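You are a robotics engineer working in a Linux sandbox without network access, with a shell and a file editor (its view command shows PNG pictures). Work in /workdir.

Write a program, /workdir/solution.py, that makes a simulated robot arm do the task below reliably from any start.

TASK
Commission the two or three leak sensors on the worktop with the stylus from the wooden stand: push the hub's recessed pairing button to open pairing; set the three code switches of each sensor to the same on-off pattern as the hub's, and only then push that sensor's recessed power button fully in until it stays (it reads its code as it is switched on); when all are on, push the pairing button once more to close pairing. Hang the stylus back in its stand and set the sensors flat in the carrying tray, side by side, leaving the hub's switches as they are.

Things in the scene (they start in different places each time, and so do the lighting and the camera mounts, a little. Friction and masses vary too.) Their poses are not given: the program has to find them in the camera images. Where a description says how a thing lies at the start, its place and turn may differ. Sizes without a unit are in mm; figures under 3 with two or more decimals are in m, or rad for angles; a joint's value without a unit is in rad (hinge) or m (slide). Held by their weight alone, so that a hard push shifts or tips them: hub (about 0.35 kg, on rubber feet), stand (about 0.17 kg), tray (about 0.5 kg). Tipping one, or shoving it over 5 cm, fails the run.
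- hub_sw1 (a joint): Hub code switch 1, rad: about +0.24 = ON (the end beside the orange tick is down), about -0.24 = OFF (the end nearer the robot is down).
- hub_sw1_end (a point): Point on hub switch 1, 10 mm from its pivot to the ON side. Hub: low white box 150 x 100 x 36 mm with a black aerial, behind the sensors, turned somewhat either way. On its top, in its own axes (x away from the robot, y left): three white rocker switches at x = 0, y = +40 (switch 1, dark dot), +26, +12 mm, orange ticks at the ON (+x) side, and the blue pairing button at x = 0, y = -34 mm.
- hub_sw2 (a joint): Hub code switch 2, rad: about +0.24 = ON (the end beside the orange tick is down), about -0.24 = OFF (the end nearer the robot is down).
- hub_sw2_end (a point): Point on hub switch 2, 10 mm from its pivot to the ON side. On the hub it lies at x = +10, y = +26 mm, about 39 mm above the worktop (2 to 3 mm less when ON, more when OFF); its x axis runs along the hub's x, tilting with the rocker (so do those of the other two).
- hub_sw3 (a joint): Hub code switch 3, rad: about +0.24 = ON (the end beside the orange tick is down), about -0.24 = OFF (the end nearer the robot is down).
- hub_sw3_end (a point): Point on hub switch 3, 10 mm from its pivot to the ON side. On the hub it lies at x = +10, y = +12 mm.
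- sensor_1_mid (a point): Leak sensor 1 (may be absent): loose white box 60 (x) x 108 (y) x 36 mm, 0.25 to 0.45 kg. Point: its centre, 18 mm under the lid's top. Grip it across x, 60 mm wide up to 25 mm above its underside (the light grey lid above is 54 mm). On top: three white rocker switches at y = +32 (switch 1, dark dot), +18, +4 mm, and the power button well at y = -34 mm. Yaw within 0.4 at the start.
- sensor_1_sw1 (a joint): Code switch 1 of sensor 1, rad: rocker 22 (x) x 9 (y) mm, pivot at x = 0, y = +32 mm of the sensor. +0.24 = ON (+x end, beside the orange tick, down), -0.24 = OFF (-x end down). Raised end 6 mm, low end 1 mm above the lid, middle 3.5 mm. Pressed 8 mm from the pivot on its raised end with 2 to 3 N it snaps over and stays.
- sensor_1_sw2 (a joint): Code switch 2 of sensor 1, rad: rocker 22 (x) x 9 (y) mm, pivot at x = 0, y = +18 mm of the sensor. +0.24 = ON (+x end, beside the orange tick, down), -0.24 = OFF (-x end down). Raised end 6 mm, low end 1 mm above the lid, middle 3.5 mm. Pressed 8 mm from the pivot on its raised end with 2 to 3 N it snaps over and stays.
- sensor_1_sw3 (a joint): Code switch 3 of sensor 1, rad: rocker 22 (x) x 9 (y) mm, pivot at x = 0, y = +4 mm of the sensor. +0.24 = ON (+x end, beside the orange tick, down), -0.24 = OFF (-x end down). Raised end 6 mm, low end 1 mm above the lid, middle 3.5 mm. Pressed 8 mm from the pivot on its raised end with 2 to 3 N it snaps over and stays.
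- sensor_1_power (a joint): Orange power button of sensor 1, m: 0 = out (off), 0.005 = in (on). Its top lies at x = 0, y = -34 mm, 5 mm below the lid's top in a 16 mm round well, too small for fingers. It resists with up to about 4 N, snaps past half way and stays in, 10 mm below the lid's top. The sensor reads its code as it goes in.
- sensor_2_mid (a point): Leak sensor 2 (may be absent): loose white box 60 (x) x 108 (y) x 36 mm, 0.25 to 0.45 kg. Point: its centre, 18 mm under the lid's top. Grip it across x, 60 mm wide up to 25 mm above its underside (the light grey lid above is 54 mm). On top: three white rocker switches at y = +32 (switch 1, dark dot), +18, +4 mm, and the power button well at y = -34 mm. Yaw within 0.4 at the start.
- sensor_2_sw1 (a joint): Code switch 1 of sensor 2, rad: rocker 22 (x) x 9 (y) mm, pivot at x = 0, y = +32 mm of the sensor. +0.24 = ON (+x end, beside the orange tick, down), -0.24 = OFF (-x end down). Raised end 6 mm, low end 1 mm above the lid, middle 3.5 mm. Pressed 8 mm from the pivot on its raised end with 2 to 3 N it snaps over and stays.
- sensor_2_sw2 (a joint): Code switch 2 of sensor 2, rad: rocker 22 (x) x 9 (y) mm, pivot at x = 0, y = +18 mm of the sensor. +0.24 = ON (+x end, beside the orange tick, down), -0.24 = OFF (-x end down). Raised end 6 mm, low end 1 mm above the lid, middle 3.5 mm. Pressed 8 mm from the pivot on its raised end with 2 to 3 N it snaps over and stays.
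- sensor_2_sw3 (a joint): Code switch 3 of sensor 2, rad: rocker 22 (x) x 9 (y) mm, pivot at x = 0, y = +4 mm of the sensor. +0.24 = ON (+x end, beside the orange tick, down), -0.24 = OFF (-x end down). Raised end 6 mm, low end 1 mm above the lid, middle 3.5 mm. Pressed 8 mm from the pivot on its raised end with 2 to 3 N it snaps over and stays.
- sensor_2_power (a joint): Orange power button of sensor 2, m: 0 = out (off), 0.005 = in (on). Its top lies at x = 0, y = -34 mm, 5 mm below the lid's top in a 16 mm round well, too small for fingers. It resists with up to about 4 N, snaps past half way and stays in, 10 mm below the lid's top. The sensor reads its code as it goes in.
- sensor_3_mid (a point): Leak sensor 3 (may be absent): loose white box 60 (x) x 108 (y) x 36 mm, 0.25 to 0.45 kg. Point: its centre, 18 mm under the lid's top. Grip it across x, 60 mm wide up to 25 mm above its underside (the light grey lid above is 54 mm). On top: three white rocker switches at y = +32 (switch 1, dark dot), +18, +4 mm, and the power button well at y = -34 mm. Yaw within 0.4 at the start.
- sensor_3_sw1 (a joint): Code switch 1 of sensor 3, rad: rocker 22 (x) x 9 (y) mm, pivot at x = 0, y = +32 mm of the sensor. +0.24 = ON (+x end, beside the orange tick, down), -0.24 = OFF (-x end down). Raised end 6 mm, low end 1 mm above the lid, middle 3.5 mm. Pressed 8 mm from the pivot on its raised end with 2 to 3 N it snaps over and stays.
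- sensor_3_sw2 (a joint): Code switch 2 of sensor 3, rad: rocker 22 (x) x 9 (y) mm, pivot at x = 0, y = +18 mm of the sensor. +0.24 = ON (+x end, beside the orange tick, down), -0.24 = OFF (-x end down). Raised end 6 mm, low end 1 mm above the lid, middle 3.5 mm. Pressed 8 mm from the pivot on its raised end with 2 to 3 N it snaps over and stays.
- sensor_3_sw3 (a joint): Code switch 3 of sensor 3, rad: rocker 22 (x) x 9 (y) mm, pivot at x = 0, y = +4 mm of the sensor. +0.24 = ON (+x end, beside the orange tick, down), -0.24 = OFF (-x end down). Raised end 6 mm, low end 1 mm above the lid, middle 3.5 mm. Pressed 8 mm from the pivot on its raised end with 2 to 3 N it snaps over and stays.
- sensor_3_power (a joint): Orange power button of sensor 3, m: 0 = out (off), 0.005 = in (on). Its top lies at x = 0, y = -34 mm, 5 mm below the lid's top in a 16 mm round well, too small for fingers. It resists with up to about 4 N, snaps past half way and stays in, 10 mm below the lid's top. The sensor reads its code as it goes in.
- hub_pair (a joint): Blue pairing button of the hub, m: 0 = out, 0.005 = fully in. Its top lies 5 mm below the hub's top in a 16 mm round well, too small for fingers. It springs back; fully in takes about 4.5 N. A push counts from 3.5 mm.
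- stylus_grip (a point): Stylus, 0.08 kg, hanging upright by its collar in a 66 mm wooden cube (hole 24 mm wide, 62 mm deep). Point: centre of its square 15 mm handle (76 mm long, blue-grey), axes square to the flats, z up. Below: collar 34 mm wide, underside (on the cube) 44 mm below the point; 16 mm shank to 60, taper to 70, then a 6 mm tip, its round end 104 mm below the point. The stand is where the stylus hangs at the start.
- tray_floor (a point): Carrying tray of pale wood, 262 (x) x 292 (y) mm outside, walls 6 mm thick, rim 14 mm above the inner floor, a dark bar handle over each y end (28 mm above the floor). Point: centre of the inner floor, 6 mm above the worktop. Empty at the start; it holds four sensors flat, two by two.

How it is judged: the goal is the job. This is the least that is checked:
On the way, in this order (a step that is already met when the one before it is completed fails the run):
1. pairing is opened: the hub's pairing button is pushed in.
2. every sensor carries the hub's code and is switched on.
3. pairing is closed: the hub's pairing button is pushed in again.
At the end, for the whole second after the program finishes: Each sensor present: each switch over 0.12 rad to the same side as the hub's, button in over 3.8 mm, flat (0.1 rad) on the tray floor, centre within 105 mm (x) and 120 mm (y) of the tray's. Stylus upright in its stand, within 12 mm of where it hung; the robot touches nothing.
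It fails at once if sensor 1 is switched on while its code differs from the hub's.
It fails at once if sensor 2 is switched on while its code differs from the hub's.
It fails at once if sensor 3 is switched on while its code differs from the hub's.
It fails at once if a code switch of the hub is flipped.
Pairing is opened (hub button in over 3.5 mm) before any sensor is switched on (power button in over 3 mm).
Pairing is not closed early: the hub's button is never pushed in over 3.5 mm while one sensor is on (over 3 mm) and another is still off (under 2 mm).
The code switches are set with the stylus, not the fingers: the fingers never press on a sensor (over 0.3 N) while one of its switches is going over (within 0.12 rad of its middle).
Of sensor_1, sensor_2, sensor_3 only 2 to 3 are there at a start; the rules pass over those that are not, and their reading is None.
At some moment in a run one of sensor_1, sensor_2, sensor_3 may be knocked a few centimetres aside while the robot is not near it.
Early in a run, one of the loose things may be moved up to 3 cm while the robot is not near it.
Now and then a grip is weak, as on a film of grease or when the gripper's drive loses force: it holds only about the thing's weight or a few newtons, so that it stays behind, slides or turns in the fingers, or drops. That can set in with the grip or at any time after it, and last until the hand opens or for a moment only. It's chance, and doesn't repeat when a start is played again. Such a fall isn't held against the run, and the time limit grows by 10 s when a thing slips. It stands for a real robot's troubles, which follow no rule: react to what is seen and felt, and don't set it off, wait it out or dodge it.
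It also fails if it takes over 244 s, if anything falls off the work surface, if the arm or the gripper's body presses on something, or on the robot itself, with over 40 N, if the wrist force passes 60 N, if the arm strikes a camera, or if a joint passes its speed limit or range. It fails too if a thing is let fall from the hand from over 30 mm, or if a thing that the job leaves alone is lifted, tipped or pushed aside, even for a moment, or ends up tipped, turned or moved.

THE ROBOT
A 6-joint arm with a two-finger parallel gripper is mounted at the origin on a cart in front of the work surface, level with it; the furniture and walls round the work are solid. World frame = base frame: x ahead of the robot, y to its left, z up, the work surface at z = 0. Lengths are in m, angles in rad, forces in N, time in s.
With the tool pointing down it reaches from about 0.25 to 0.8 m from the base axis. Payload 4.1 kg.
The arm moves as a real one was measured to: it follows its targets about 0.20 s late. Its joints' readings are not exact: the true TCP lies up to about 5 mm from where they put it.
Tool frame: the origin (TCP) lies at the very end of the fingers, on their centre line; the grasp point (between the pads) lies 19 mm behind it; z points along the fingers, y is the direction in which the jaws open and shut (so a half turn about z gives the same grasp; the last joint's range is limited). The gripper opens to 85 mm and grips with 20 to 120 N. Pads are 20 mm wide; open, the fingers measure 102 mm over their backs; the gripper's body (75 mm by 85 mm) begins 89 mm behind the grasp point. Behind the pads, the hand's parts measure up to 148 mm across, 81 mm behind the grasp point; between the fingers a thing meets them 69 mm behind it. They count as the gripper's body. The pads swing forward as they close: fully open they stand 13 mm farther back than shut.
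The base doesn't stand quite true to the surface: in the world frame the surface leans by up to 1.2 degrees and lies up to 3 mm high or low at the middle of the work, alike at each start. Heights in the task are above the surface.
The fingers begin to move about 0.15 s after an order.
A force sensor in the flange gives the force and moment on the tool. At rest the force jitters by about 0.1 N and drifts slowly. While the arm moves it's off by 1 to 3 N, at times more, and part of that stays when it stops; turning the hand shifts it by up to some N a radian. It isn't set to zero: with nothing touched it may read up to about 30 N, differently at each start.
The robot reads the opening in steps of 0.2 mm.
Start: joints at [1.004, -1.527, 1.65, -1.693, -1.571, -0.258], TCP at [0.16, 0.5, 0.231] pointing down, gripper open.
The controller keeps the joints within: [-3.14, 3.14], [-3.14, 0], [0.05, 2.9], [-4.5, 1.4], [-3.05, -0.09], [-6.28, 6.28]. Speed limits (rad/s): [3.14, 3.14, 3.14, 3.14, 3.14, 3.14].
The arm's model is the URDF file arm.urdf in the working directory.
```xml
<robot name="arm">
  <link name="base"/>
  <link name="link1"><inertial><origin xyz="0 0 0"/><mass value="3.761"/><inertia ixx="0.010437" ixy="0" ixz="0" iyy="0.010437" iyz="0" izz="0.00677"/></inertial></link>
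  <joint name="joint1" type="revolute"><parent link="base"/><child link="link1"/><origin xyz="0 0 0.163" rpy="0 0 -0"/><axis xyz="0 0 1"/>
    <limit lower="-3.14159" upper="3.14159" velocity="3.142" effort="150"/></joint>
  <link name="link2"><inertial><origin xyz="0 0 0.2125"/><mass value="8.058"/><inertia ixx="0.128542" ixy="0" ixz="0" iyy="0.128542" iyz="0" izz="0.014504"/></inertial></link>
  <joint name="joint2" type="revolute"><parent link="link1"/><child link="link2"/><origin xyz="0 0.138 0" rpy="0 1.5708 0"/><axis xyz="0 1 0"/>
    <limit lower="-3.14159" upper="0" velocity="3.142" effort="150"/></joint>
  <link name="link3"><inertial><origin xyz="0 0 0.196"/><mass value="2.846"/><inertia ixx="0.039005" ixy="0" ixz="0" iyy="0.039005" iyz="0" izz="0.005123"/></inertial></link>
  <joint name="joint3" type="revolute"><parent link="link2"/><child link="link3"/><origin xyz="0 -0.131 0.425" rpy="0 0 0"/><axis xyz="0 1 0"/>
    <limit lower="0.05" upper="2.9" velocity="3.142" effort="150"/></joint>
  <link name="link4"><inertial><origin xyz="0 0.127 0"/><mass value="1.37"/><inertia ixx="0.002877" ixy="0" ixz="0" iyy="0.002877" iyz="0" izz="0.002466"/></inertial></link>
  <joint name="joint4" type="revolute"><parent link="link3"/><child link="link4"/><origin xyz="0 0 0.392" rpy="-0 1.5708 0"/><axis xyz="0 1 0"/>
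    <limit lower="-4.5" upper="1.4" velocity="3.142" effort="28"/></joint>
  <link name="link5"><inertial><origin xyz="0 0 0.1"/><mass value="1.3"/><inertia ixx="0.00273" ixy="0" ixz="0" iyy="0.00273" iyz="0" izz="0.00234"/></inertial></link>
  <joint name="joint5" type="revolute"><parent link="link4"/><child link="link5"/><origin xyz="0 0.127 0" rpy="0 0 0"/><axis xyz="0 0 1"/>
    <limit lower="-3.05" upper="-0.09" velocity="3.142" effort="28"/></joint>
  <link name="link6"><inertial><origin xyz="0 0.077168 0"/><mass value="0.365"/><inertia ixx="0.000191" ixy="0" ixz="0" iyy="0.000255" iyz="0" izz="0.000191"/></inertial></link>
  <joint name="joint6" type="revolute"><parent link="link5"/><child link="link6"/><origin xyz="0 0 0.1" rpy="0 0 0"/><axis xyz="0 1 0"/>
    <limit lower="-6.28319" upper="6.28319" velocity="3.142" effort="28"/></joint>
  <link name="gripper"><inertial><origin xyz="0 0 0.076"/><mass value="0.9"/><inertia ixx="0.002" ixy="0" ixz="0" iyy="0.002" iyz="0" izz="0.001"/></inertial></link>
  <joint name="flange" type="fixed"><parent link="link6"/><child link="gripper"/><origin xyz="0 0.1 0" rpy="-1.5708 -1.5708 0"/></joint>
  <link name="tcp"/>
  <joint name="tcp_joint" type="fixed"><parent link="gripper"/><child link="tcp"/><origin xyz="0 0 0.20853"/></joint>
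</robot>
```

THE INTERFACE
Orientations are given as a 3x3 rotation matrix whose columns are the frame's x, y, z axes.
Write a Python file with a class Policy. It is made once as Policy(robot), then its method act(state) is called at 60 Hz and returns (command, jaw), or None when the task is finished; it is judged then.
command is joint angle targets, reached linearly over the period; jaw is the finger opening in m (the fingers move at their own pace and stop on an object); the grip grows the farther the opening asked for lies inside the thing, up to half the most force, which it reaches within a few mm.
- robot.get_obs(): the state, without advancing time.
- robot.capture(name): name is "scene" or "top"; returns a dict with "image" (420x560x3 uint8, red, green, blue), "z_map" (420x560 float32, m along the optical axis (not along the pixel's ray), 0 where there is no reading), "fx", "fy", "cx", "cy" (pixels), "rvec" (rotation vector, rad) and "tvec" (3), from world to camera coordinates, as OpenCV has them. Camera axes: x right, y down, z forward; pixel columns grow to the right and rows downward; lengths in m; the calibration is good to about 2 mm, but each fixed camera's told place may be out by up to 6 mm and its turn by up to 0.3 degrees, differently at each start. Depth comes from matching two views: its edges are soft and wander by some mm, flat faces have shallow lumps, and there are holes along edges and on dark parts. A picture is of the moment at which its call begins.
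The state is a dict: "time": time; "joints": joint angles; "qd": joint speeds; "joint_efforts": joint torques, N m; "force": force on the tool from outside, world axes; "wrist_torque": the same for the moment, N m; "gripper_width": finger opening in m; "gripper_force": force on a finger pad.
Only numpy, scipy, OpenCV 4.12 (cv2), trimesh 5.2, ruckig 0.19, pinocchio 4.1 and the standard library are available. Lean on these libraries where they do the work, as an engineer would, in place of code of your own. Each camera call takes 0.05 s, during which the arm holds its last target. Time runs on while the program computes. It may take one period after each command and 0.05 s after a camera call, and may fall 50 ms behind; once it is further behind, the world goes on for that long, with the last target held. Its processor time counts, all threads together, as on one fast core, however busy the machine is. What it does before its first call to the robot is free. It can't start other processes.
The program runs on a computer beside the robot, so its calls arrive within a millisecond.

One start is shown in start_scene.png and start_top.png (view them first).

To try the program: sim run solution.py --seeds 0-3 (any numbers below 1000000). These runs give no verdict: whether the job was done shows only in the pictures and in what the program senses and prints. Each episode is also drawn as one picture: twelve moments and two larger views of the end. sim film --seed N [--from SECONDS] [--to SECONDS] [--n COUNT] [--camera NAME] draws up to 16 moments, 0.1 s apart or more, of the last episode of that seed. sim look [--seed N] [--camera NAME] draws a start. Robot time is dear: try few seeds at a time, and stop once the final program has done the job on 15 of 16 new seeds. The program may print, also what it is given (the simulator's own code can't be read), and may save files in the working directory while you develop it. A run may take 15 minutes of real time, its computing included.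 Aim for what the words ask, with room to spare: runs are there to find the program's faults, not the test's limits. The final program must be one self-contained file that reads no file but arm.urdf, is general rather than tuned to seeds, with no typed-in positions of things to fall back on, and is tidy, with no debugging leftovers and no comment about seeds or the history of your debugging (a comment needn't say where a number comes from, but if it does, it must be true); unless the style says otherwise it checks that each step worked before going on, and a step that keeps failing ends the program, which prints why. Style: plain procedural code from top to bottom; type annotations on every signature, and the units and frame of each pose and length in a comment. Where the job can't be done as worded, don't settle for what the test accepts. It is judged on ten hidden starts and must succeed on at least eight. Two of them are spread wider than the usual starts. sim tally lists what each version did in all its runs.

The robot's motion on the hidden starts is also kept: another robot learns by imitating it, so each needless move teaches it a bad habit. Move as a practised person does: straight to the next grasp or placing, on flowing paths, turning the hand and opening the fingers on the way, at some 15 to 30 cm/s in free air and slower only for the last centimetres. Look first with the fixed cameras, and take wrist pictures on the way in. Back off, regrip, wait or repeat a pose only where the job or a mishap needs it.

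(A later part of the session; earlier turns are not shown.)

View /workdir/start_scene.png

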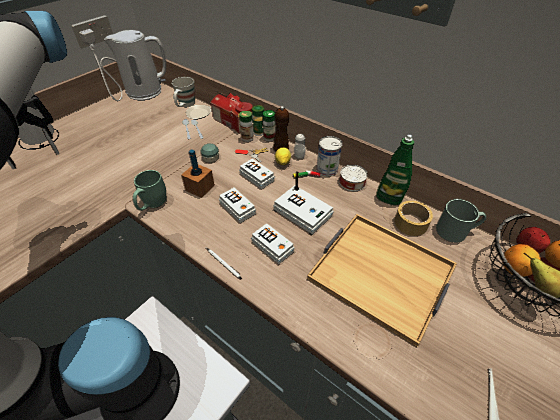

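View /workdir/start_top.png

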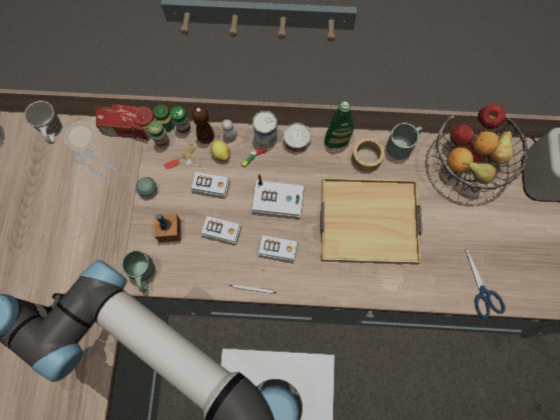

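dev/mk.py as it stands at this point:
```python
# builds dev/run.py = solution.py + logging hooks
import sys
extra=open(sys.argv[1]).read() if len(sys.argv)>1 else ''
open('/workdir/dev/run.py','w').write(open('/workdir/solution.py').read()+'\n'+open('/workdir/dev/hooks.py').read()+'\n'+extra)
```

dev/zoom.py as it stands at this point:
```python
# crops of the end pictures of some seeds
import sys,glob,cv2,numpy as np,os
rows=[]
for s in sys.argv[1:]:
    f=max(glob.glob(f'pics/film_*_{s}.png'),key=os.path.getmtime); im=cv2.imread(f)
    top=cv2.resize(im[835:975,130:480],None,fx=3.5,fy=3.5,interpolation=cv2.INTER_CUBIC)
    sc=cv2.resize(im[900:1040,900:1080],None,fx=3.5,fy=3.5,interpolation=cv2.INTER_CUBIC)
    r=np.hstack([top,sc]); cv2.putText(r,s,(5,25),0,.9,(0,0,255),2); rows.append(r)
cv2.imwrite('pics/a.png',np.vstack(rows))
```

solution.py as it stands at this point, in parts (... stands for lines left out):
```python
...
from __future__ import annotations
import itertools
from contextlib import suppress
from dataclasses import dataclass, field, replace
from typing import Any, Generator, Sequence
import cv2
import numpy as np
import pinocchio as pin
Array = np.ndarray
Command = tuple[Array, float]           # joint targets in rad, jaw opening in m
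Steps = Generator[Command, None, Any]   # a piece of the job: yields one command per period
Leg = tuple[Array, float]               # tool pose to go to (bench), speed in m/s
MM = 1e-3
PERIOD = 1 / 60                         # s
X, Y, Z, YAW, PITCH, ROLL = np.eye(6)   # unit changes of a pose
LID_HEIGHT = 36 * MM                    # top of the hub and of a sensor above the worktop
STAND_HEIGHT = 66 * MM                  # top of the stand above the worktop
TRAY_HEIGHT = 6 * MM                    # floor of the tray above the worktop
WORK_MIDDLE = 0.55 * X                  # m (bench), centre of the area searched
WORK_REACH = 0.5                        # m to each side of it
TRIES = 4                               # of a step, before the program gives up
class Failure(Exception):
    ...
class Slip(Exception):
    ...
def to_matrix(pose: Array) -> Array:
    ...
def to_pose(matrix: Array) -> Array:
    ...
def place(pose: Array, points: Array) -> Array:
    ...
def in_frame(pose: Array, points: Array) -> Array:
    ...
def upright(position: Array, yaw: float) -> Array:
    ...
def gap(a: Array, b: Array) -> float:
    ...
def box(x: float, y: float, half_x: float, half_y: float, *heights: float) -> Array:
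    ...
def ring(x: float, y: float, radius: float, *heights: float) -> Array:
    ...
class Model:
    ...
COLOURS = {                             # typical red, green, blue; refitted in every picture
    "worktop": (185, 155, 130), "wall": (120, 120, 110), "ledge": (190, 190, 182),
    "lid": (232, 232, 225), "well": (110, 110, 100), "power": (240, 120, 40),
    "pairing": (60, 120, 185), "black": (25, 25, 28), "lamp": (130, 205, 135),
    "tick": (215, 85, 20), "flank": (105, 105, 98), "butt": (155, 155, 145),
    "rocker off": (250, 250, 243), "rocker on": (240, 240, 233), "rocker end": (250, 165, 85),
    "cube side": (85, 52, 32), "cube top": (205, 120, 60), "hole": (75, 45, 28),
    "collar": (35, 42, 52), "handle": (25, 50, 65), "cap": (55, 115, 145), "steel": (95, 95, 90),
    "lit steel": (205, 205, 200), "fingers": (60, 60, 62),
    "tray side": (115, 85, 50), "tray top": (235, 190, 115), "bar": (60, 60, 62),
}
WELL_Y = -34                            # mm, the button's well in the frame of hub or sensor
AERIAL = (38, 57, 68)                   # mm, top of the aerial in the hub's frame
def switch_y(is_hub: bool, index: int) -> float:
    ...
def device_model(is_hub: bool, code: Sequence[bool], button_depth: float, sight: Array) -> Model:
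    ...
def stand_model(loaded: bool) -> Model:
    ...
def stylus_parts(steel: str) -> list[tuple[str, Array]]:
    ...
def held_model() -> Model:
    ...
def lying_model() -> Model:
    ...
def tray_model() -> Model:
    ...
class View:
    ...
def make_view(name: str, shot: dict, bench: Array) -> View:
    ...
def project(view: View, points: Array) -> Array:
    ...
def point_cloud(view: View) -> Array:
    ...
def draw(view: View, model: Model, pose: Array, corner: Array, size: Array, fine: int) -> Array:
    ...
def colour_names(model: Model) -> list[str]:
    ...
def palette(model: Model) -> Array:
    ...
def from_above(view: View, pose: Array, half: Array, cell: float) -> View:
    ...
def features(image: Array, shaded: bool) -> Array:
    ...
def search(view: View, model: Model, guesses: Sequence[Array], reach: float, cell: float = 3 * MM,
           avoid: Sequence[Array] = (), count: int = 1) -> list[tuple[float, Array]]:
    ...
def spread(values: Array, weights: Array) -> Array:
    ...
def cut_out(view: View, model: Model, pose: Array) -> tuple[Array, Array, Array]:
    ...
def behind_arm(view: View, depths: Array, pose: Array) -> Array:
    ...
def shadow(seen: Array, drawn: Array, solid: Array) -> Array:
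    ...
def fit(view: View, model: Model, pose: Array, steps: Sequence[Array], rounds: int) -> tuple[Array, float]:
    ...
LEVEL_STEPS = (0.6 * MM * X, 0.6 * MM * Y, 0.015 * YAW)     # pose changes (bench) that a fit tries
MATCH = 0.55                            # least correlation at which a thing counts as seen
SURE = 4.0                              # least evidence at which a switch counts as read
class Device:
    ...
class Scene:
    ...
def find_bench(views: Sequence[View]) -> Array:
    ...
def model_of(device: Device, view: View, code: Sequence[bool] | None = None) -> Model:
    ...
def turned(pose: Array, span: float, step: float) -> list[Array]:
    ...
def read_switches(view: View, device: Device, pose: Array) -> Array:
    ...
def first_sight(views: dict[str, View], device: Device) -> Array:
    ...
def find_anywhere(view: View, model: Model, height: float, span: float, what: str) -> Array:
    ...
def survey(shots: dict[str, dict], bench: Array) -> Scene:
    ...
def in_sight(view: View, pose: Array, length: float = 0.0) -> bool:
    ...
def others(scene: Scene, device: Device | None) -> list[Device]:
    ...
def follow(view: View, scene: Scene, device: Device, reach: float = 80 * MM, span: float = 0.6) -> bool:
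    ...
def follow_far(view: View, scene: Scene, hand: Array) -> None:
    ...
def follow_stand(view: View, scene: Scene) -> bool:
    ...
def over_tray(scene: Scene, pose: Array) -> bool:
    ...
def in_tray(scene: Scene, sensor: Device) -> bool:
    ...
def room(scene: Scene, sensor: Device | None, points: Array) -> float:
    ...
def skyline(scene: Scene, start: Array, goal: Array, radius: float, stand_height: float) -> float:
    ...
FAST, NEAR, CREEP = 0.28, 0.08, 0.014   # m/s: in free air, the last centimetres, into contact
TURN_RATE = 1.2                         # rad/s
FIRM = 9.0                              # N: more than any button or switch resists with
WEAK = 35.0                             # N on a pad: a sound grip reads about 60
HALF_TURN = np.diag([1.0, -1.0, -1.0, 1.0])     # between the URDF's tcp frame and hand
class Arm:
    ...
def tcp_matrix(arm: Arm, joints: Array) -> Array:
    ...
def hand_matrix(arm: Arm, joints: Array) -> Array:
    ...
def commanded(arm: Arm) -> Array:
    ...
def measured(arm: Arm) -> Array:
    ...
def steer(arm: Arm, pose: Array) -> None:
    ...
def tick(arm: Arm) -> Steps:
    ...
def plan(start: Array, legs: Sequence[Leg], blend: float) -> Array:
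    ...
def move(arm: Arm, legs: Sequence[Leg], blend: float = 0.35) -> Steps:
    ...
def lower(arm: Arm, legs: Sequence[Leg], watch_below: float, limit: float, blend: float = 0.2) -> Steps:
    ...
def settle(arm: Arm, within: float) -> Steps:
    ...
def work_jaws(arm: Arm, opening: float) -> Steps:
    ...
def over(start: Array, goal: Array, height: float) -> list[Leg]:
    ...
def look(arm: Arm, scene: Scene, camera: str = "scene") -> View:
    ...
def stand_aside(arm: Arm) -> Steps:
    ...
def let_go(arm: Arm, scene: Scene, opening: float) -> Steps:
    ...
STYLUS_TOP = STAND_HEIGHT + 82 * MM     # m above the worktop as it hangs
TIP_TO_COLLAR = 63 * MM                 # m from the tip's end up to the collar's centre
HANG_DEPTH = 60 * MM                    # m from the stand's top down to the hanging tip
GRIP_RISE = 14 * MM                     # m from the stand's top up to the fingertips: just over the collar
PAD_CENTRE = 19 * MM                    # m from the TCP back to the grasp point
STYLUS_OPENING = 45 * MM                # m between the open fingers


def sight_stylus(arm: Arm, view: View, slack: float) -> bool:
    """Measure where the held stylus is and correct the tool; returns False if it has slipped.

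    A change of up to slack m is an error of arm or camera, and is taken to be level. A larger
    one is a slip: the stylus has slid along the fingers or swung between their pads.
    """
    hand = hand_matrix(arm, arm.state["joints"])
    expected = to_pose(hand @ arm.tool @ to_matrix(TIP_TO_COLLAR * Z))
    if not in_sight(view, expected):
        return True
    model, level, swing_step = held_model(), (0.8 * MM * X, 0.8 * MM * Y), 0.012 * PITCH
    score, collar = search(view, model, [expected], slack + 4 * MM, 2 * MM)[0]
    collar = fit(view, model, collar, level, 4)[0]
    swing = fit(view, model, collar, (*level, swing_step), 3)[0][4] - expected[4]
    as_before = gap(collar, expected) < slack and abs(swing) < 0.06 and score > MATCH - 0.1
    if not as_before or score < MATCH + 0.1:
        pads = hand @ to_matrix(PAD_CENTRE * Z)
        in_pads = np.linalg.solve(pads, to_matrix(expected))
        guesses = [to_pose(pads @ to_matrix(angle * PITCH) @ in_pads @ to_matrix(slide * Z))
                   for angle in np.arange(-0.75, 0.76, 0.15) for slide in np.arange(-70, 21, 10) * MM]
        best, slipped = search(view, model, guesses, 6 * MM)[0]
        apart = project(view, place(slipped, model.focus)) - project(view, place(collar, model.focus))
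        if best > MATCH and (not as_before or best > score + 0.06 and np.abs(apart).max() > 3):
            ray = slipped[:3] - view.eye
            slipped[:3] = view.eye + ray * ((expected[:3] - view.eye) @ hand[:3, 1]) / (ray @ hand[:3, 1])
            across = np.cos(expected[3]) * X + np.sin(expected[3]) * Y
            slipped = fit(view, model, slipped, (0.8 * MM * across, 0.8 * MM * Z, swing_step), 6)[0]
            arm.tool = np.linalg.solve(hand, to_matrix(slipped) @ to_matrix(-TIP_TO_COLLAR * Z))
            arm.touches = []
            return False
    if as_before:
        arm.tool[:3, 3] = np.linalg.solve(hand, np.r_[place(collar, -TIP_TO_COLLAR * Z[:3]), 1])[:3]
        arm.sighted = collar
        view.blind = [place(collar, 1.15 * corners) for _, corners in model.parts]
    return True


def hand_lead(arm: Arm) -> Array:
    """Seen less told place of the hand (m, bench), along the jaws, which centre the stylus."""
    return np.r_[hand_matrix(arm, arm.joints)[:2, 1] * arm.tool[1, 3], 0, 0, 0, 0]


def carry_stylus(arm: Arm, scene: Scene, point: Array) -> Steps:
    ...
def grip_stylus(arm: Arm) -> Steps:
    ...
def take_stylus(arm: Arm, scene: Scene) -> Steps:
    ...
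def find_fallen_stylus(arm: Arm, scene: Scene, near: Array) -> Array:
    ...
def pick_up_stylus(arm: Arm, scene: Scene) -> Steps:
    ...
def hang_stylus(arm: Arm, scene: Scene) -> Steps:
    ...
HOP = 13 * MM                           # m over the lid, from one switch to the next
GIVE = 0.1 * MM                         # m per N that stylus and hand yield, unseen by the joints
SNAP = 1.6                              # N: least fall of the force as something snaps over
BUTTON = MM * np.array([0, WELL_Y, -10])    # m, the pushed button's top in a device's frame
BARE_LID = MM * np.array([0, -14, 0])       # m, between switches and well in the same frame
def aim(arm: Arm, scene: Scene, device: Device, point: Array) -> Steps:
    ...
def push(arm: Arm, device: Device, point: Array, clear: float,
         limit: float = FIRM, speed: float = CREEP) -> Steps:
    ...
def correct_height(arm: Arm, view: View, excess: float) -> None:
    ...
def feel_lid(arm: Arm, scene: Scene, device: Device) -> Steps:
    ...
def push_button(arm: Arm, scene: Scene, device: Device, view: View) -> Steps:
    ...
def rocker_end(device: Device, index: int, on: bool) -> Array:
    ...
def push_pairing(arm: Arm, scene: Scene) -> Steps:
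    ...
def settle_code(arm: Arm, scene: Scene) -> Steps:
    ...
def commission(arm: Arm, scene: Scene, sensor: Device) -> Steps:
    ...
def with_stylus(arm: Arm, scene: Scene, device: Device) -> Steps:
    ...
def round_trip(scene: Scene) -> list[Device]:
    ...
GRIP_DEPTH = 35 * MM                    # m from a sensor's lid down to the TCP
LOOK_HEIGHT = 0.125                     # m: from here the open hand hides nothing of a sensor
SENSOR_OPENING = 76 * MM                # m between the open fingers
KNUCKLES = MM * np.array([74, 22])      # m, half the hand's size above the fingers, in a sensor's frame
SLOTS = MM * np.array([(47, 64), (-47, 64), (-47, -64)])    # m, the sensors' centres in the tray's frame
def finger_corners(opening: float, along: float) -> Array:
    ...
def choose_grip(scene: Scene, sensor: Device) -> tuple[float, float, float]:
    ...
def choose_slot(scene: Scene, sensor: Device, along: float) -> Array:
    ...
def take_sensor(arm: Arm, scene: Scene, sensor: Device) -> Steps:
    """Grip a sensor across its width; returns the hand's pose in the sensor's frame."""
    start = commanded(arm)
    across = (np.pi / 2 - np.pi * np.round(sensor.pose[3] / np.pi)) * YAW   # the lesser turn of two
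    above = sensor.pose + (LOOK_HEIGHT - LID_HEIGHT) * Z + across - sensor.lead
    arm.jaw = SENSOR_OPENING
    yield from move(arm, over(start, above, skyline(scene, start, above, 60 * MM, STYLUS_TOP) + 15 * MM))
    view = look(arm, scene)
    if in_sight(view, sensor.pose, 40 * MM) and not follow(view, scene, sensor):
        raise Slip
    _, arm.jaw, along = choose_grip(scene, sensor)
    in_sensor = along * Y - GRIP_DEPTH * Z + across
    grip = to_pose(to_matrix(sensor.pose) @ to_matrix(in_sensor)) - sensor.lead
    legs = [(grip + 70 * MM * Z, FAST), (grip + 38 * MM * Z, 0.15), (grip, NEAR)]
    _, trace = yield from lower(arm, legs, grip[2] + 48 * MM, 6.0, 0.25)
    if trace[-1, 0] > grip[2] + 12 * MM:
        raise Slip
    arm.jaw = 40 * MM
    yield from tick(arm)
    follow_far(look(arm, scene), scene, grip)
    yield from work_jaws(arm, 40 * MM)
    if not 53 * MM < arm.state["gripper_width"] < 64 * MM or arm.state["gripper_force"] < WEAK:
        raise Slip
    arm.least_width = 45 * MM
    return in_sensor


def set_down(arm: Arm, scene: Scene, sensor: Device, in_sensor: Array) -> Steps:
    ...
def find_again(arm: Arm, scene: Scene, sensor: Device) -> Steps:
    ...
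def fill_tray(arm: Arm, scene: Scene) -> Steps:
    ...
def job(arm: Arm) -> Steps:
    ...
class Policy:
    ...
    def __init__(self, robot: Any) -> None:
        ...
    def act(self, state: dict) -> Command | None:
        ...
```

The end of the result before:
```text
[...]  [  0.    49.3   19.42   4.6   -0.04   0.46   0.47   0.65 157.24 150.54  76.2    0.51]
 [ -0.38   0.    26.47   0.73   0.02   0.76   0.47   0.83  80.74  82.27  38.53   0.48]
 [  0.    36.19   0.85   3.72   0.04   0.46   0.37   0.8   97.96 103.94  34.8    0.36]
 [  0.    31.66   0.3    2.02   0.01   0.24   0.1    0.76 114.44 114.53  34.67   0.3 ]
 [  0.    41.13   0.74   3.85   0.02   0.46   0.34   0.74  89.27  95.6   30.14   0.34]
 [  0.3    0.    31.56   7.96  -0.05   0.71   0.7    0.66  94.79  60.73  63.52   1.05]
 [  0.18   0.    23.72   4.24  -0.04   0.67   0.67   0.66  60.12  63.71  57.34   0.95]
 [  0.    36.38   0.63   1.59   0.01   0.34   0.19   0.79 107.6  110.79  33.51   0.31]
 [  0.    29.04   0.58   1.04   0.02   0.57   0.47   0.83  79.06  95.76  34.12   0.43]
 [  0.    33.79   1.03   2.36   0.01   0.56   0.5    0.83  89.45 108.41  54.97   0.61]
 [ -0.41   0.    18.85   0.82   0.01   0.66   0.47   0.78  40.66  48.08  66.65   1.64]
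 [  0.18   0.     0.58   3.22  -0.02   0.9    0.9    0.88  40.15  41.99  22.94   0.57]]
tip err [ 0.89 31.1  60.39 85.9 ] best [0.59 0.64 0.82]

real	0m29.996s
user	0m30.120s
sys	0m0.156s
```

```bash
cd /workdir && python - <<'E'
s=open('solution.py').read()
a=s.index('def sight_stylus'); b=s.index('def hand_lead')
s=s[:a]+'''def match_slipped(view: View, hand: Array, expected: Array) -> tuple[float, Array, float]:
    """Best match of the stylus slid along the fingers or swung between their pads.

    hand: 4x4 from hand to bench. expected: the collar's pose (bench) without a slip.
    Returns the correlation, the collar's pose (bench) and the misfit.
    """
    pads = hand @ to_matrix(PAD_CENTRE * Z)
    in_pads = np.linalg.solve(pads, to_matrix(expected))
    guesses = [to_pose(pads @ to_matrix(angle * PITCH) @ in_pads @ to_matrix(slide * Z))
               for angle in np.arange(-0.75, 0.76, 0.15) for slide in np.arange(-70, 21, 10) * MM]
    score, collar = search(view, held_model(), guesses, 6 * MM)[0]
    ray = collar[:3] - view.eye         # along it, the collar is brought into the plane between the pads
    collar[:3] = view.eye + ray * ((expected[:3] - view.eye) @ hand[:3, 1]) / (ray @ hand[:3, 1])
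    across = np.cos(expected[3]) * X + np.sin(expected[3]) * Y
    return score, *fit(view, held_model(), collar, (0.8 * MM * across, 0.8 * MM * Z, 0.012 * PITCH), 6)


def sight_stylus(arm: Arm, view: View, slack: float) -> bool:
    """Measure where the held stylus is and correct the tool; returns False if it has slipped.

    A change of up to slack m is an error of arm or camera, and is taken to be level.
    """
    hand = hand_matrix(arm, arm.state["joints"])
    expected = to_pose(hand @ arm.tool @ to_matrix(TIP_TO_COLLAR * Z))
    if not in_sight(view, expected):
        return True
    model, level = held_model(), (0.8 * MM * X, 0.8 * MM * Y)
    score, rough = search(view, model, [expected], slack + 4 * MM, 2 * MM)[0]
    # A dark thing behind the collar can draw the search away, so the fit starts from both places.
    collar, misfit = min((fit(view, model, start, level, 5) for start in (rough, expected)),
                         key=lambda result: result[1])
    swing = fit(view, model, collar, (*level, 0.012 * PITCH), 3)[0][4] - expected[4]
    as_before = gap(collar, expected) < slack and abs(swing) < 0.06 and score > MATCH - 0.1
    if not as_before or arm.loose or score < MATCH + 0.17:
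        score, slipped, slipped_misfit = match_slipped(view, hand, expected)
        if score > MATCH and (not as_before or slipped_misfit < 0.57 * misfit):
            arm.tool = np.linalg.solve(hand, to_matrix(slipped) @ to_matrix(-TIP_TO_COLLAR * Z))
            arm.touches = []
            return False
    if as_before:
        arm.tool[:3, 3] = np.linalg.solve(hand, np.r_[place(collar, -TIP_TO_COLLAR * Z[:3]), 1])[:3]
        arm.sighted = collar
        view.blind = [place(collar, 1.15 * corners) for _, corners in model.parts]
    return True


'''+s[b:]
# no second rise before a regrip: the way is clear when the hand is already over the sensor
old='''    yield from move(arm, over(start, above, skyline(scene, start, above, 60 * MM, STYLUS_TOP) + 15 * MM))
'''
assert old in s
s=s.replace(old,'''    height = skyline(scene, start, above, 60 * MM, STYLUS_TOP) + 15 * MM
    yield from move(arm, over(start, above, height))
''')
open('solution.py','w').write(s)
E
awk 'length>108{print FNR": "$0}' solution.py; python dev/mk.py && sim run dev/run.py --seeds 301 2>&1 | cut -c1-170
```

```text
seed 301: ran (42.58 s, 0.96 s of it while the program computed)
  peaks (forces smoothed over 0.04 s; joint_speed as a share of its limit): {'wrist_N': 26.0, 'joint_speed': 0.35}
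  printed:
    cam half diff [3.3 3.8] stand [432.4 380.6  66.   20.9] [0.8 0.6] tray [ 440. -248.    6.   -0.]
    the hub [585.8 129.8  36.   -4.8] [-11.2  12.  -12.5]
    sensor 1 [566.6 297.6  36.   19.4] [ 14.3 -12.3  14.3]
    sensor 2 [425.5  -0.6  36.    3. ] [ 12.9 -10.8  -9.3]
    2.4 stand True [0.53, 0.81] [-0.  -0.   0.1]
    4.7 stylus True [0.92] tool [  1.1  -1.1 -74.4] d [ 0.9 -0.4 -0. ] pitch 0.4
    4.7 follow sensor 1 True [0.39, 0.85] [-11.8  10.8  -0.2]
    6.5 stylus True [0.83] tool [ -0.7  -0.2 -74.4] d [-1.8  0.9  0. ] pitch 0.3
    8.0 push the hub [  0. -34. -10.] excess 0.1 drop 0.4
    9.5 stylus True [0.66, 0.67] tool [  1.3  -0.9 -74.4] d [ 2.  -0.5 -0. ] pitch 16.0
    10.6 push sensor 1 [-7.5 32.   1.7] excess 0.7 drop 2.8
    11.8 push sensor 1 [ 7.5 18.   1.7] excess -0.0 drop 2.6
    12.9 push sensor 1 [-7.5  4.   1.7] excess 0.0 drop 3.6
    13.7 stylus True [0.84] tool [  0.6  -1.6 -74.8] d [-1.  -0.2 -0. ] pitch 0.3
    13.7 read sensor 1 [-10.2  12.1 -10.3]
    15.2 push sensor 1 [  0. -34. -10.] excess 0.1 drop 7.3
    16.9 stylus True [0.86] tool [ -0.6   0.5 -74.1] d [-1.3  2.2  0. ] pitch 0.2
    18.0 push sensor 2 [-7.5 32.   1.7] excess -0.9 drop 3.7
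    19.1 push sensor 2 [ 7.5 18.   1.7] excess 0.1 drop 3.2
    20.0 stylus True [0.82] tool [ -1.1   2.3 -73.5] d [-0.3  1.3  0. ] pitch -0.0
    20.0 read sensor 2 [-8.5  9.  -7.2]
    21.5 push sensor 2 [  0. -34. -10.] excess -0.2 drop 7.7
    22.9 stylus True [0.83] tool [ -0.9   0.3 -74.4] d [ 0.3 -2.1 -0. ] pitch 0.2
    24.4 push the hub [  0. -34. -10.] excess -0.0 drop 1.1
    26.3 stylus True [0.93] tool [  0.9  -1.  -74.5] d [ 1.8 -1.3 -0. ] pitch 0.5
    26.3 stand False [0.84, 0.44] [-0.1 -1.4  4.7]
    27.9 lower True z 5.7 F 14.2 w 15.9
    30.9 lower False z 4.1 F -0.1 w 76.0
    31.3 grip sensor 1 [52.8 76.   0. ]
    34.6 lower True z 6.4 F 11.7 w 56.1
    37.4 lower False z 4.2 F -0.6 w 76.0
    37.8 grip sensor 2 [51.9 76.   0. ]
    39.9 lower True z 7.4 F 18.7 w 55.9
    41.1 stand True [0.48, 0.88] [-1.1 -0.2 -5. ]
    done
    log 44614
seed 301 drawn, picture: /workdir/pics/film_44_301.png
1 run
```

```bash
cd /workdir && md5sum solution.py && sim run solution.py --seeds 400-403 2>&1 | cut -c1-200 && python dev/zoom.py 400 401 402 403
```

View /workdir/pics/a.png

```text
fb5a84df7ecc3a22c30b408a45d33614  solution.py
seed 400: ran (63.13 s, 1.05 s of it while the program computed)
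  peaks (forces smoothed over 0.04 s; joint_speed as a share of its limit): {'wrist_N': 20.74, 'joint_speed': 0.28}
  printed:
    done
seed 401: ran (43.86 s, 1.19 s of it while the program computed)
  peaks (forces smoothed over 0.04 s; joint_speed as a share of its limit): {'wrist_N': 23.64, 'joint_speed': 0.54}
  printed:
    no hold of sensor 2; looking for it
    no hold of sensor 2; looking for it
    stopped: sensor 2 is not to be seen lying face up
seed 402: ran (62.09 s, 1.34 s of it while the program computed)
  peaks (forces smoothed over 0.04 s; joint_speed as a share of its limit): {'wrist_N': 23.93, 'joint_speed': 0.48}
  printed:
    no hold of sensor 3; looking for it
    no hold of sensor 3; looking for it
    done
seed 403: ran (43.47 s, 0.88 s of it while the program computed)
  peaks (forces smoothed over 0.04 s; joint_speed as a share of its limit): {'wrist_N': 21.63, 'joint_speed': 0.24}
  printed:
    done
seed 400 drawn, picture: /workdir/pics/film_48_400.png
seed 401 drawn, picture: /workdir/pics/film_48_401.png
seed 402 drawn, picture: /workdir/pics/film_48_402.png
seed 403 drawn, picture: /workdir/pics/film_48_403.png
4 run
```

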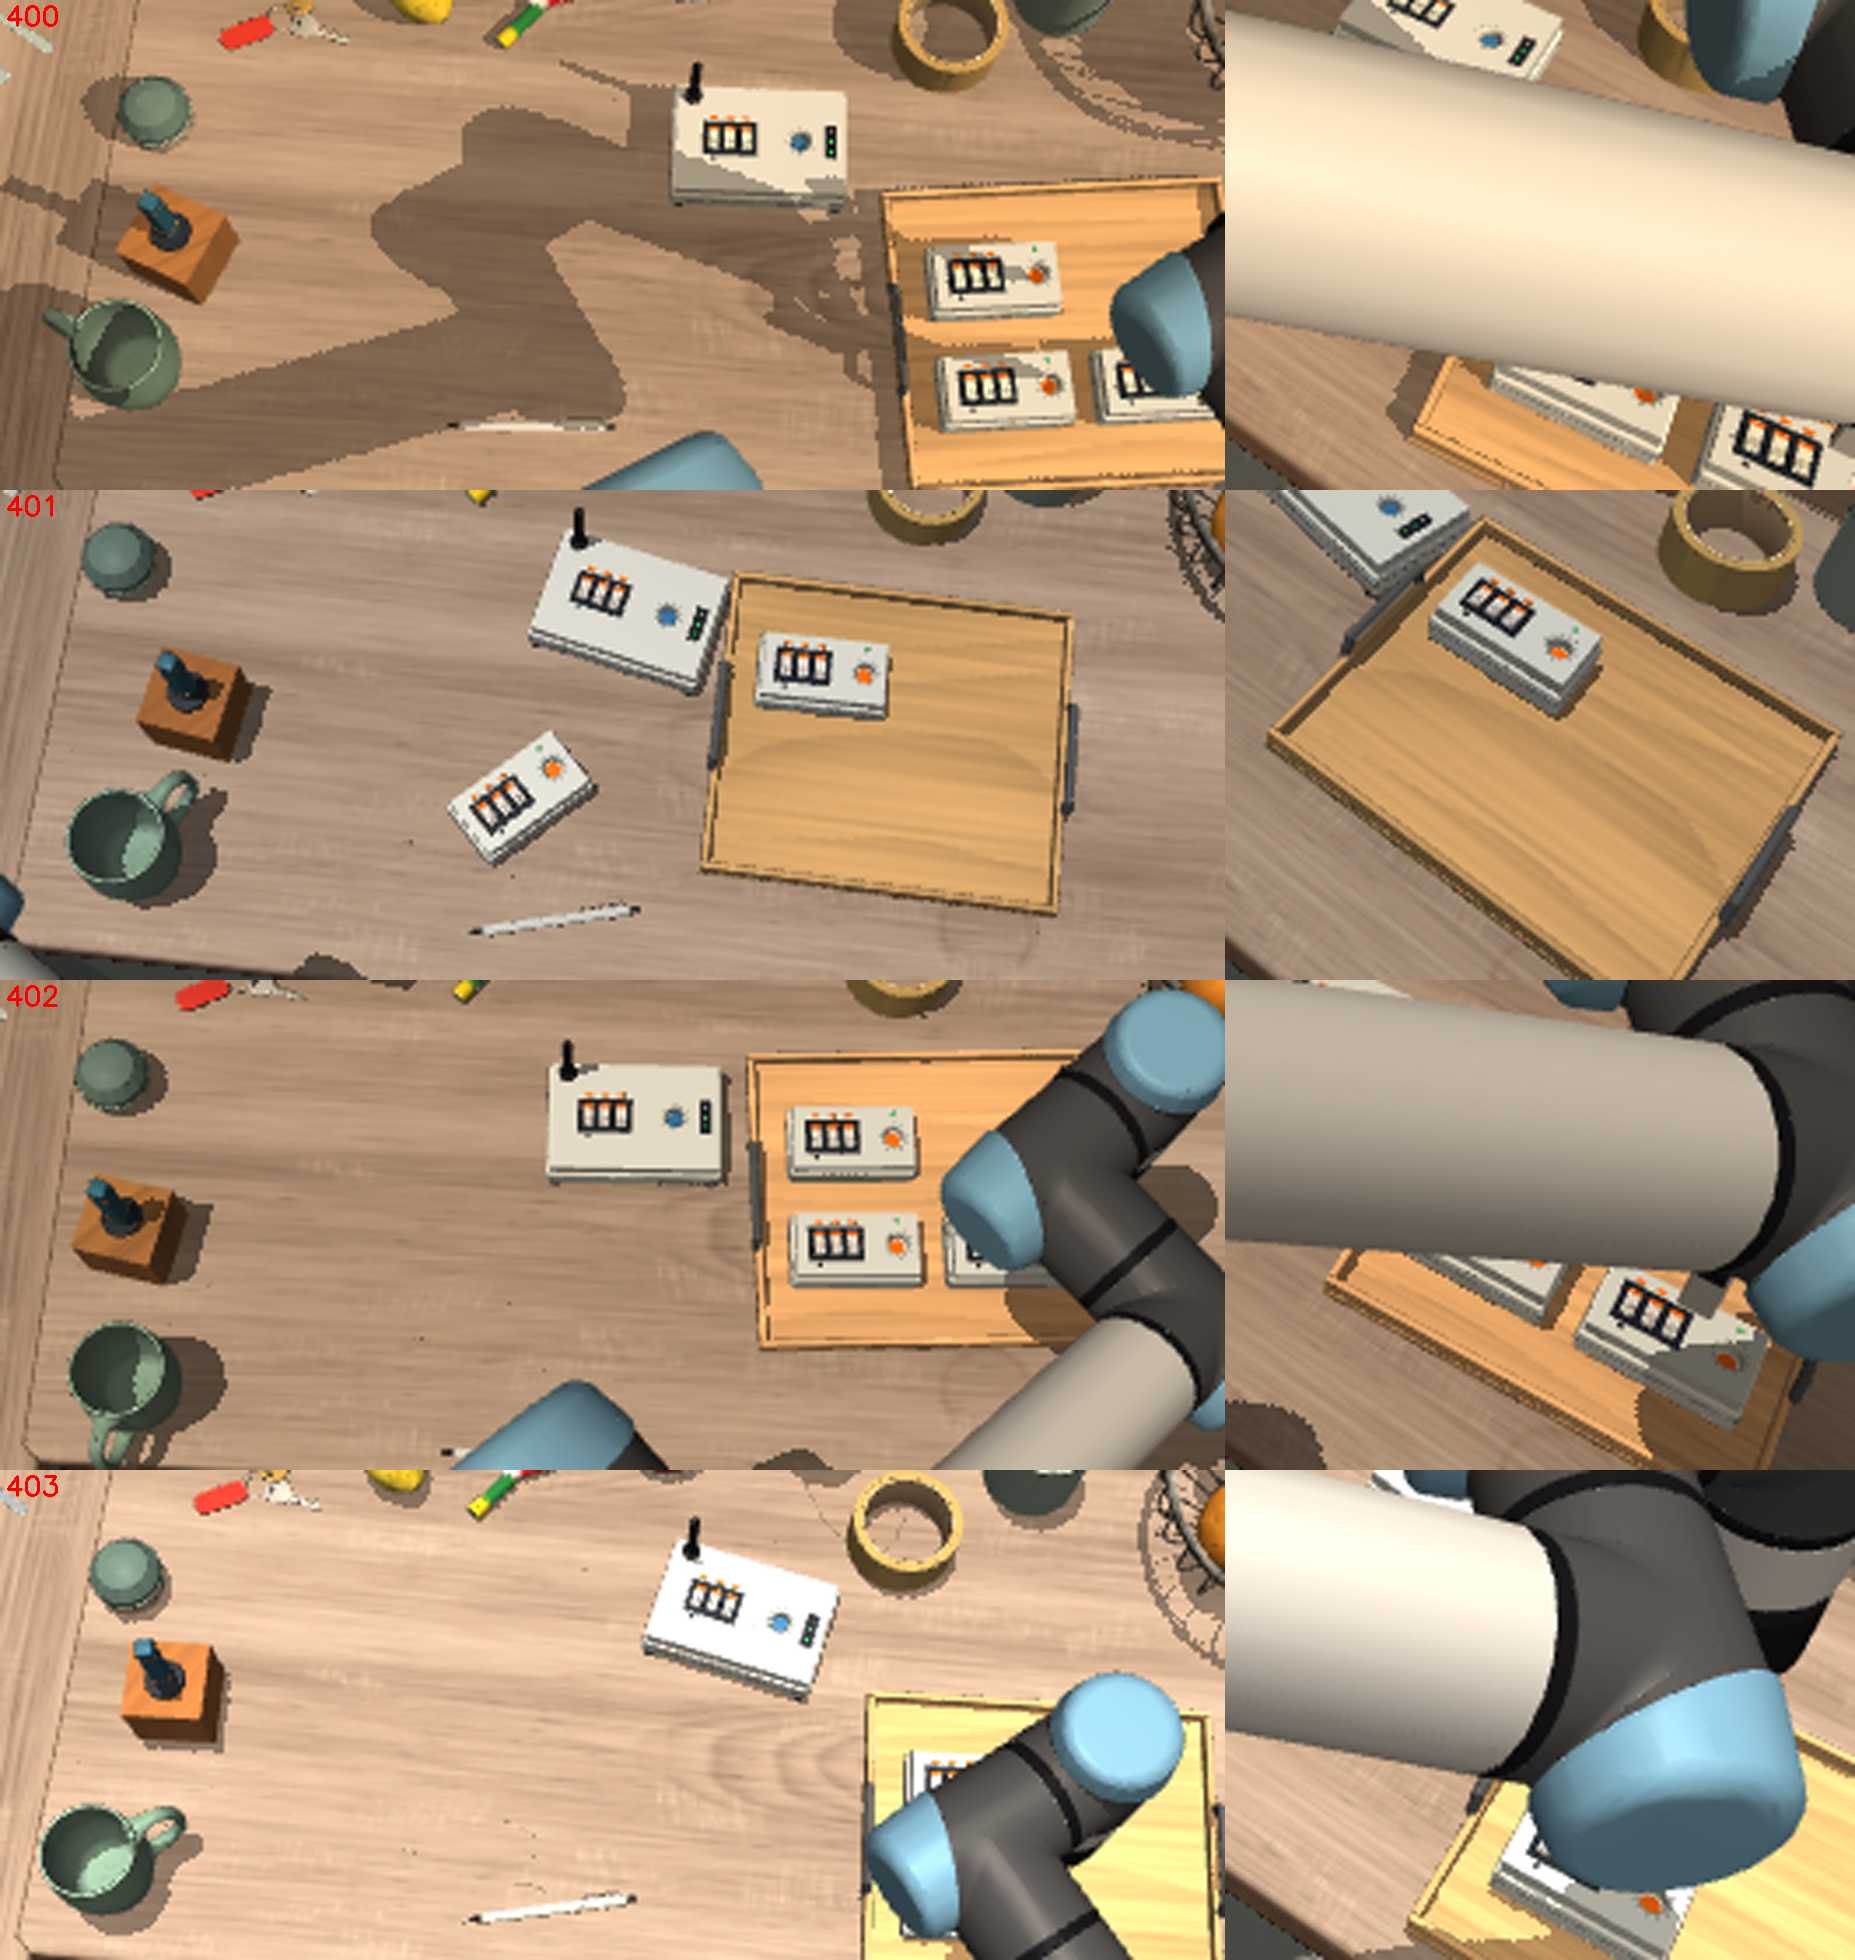

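```bash
cd /workdir && sim film --seed 401 --from 34 --to 43.8 --n 16; sim film --seed 402 --from 36 --to 56 --n 16; sim tally | tail -1
```

```text
picture: /workdir/pics/part_8_401.png
picture: /workdir/pics/part_9_402.png
version 14, solution.py as it stands: 4 runs, on seeds 400-403; peak wrist force 24 N, highest fall 0 mm, largest shift of a thing to be left alone 2 mm
```

View /workdir/pics/part_8_401.png

View /workdir/pics/part_9_402.png

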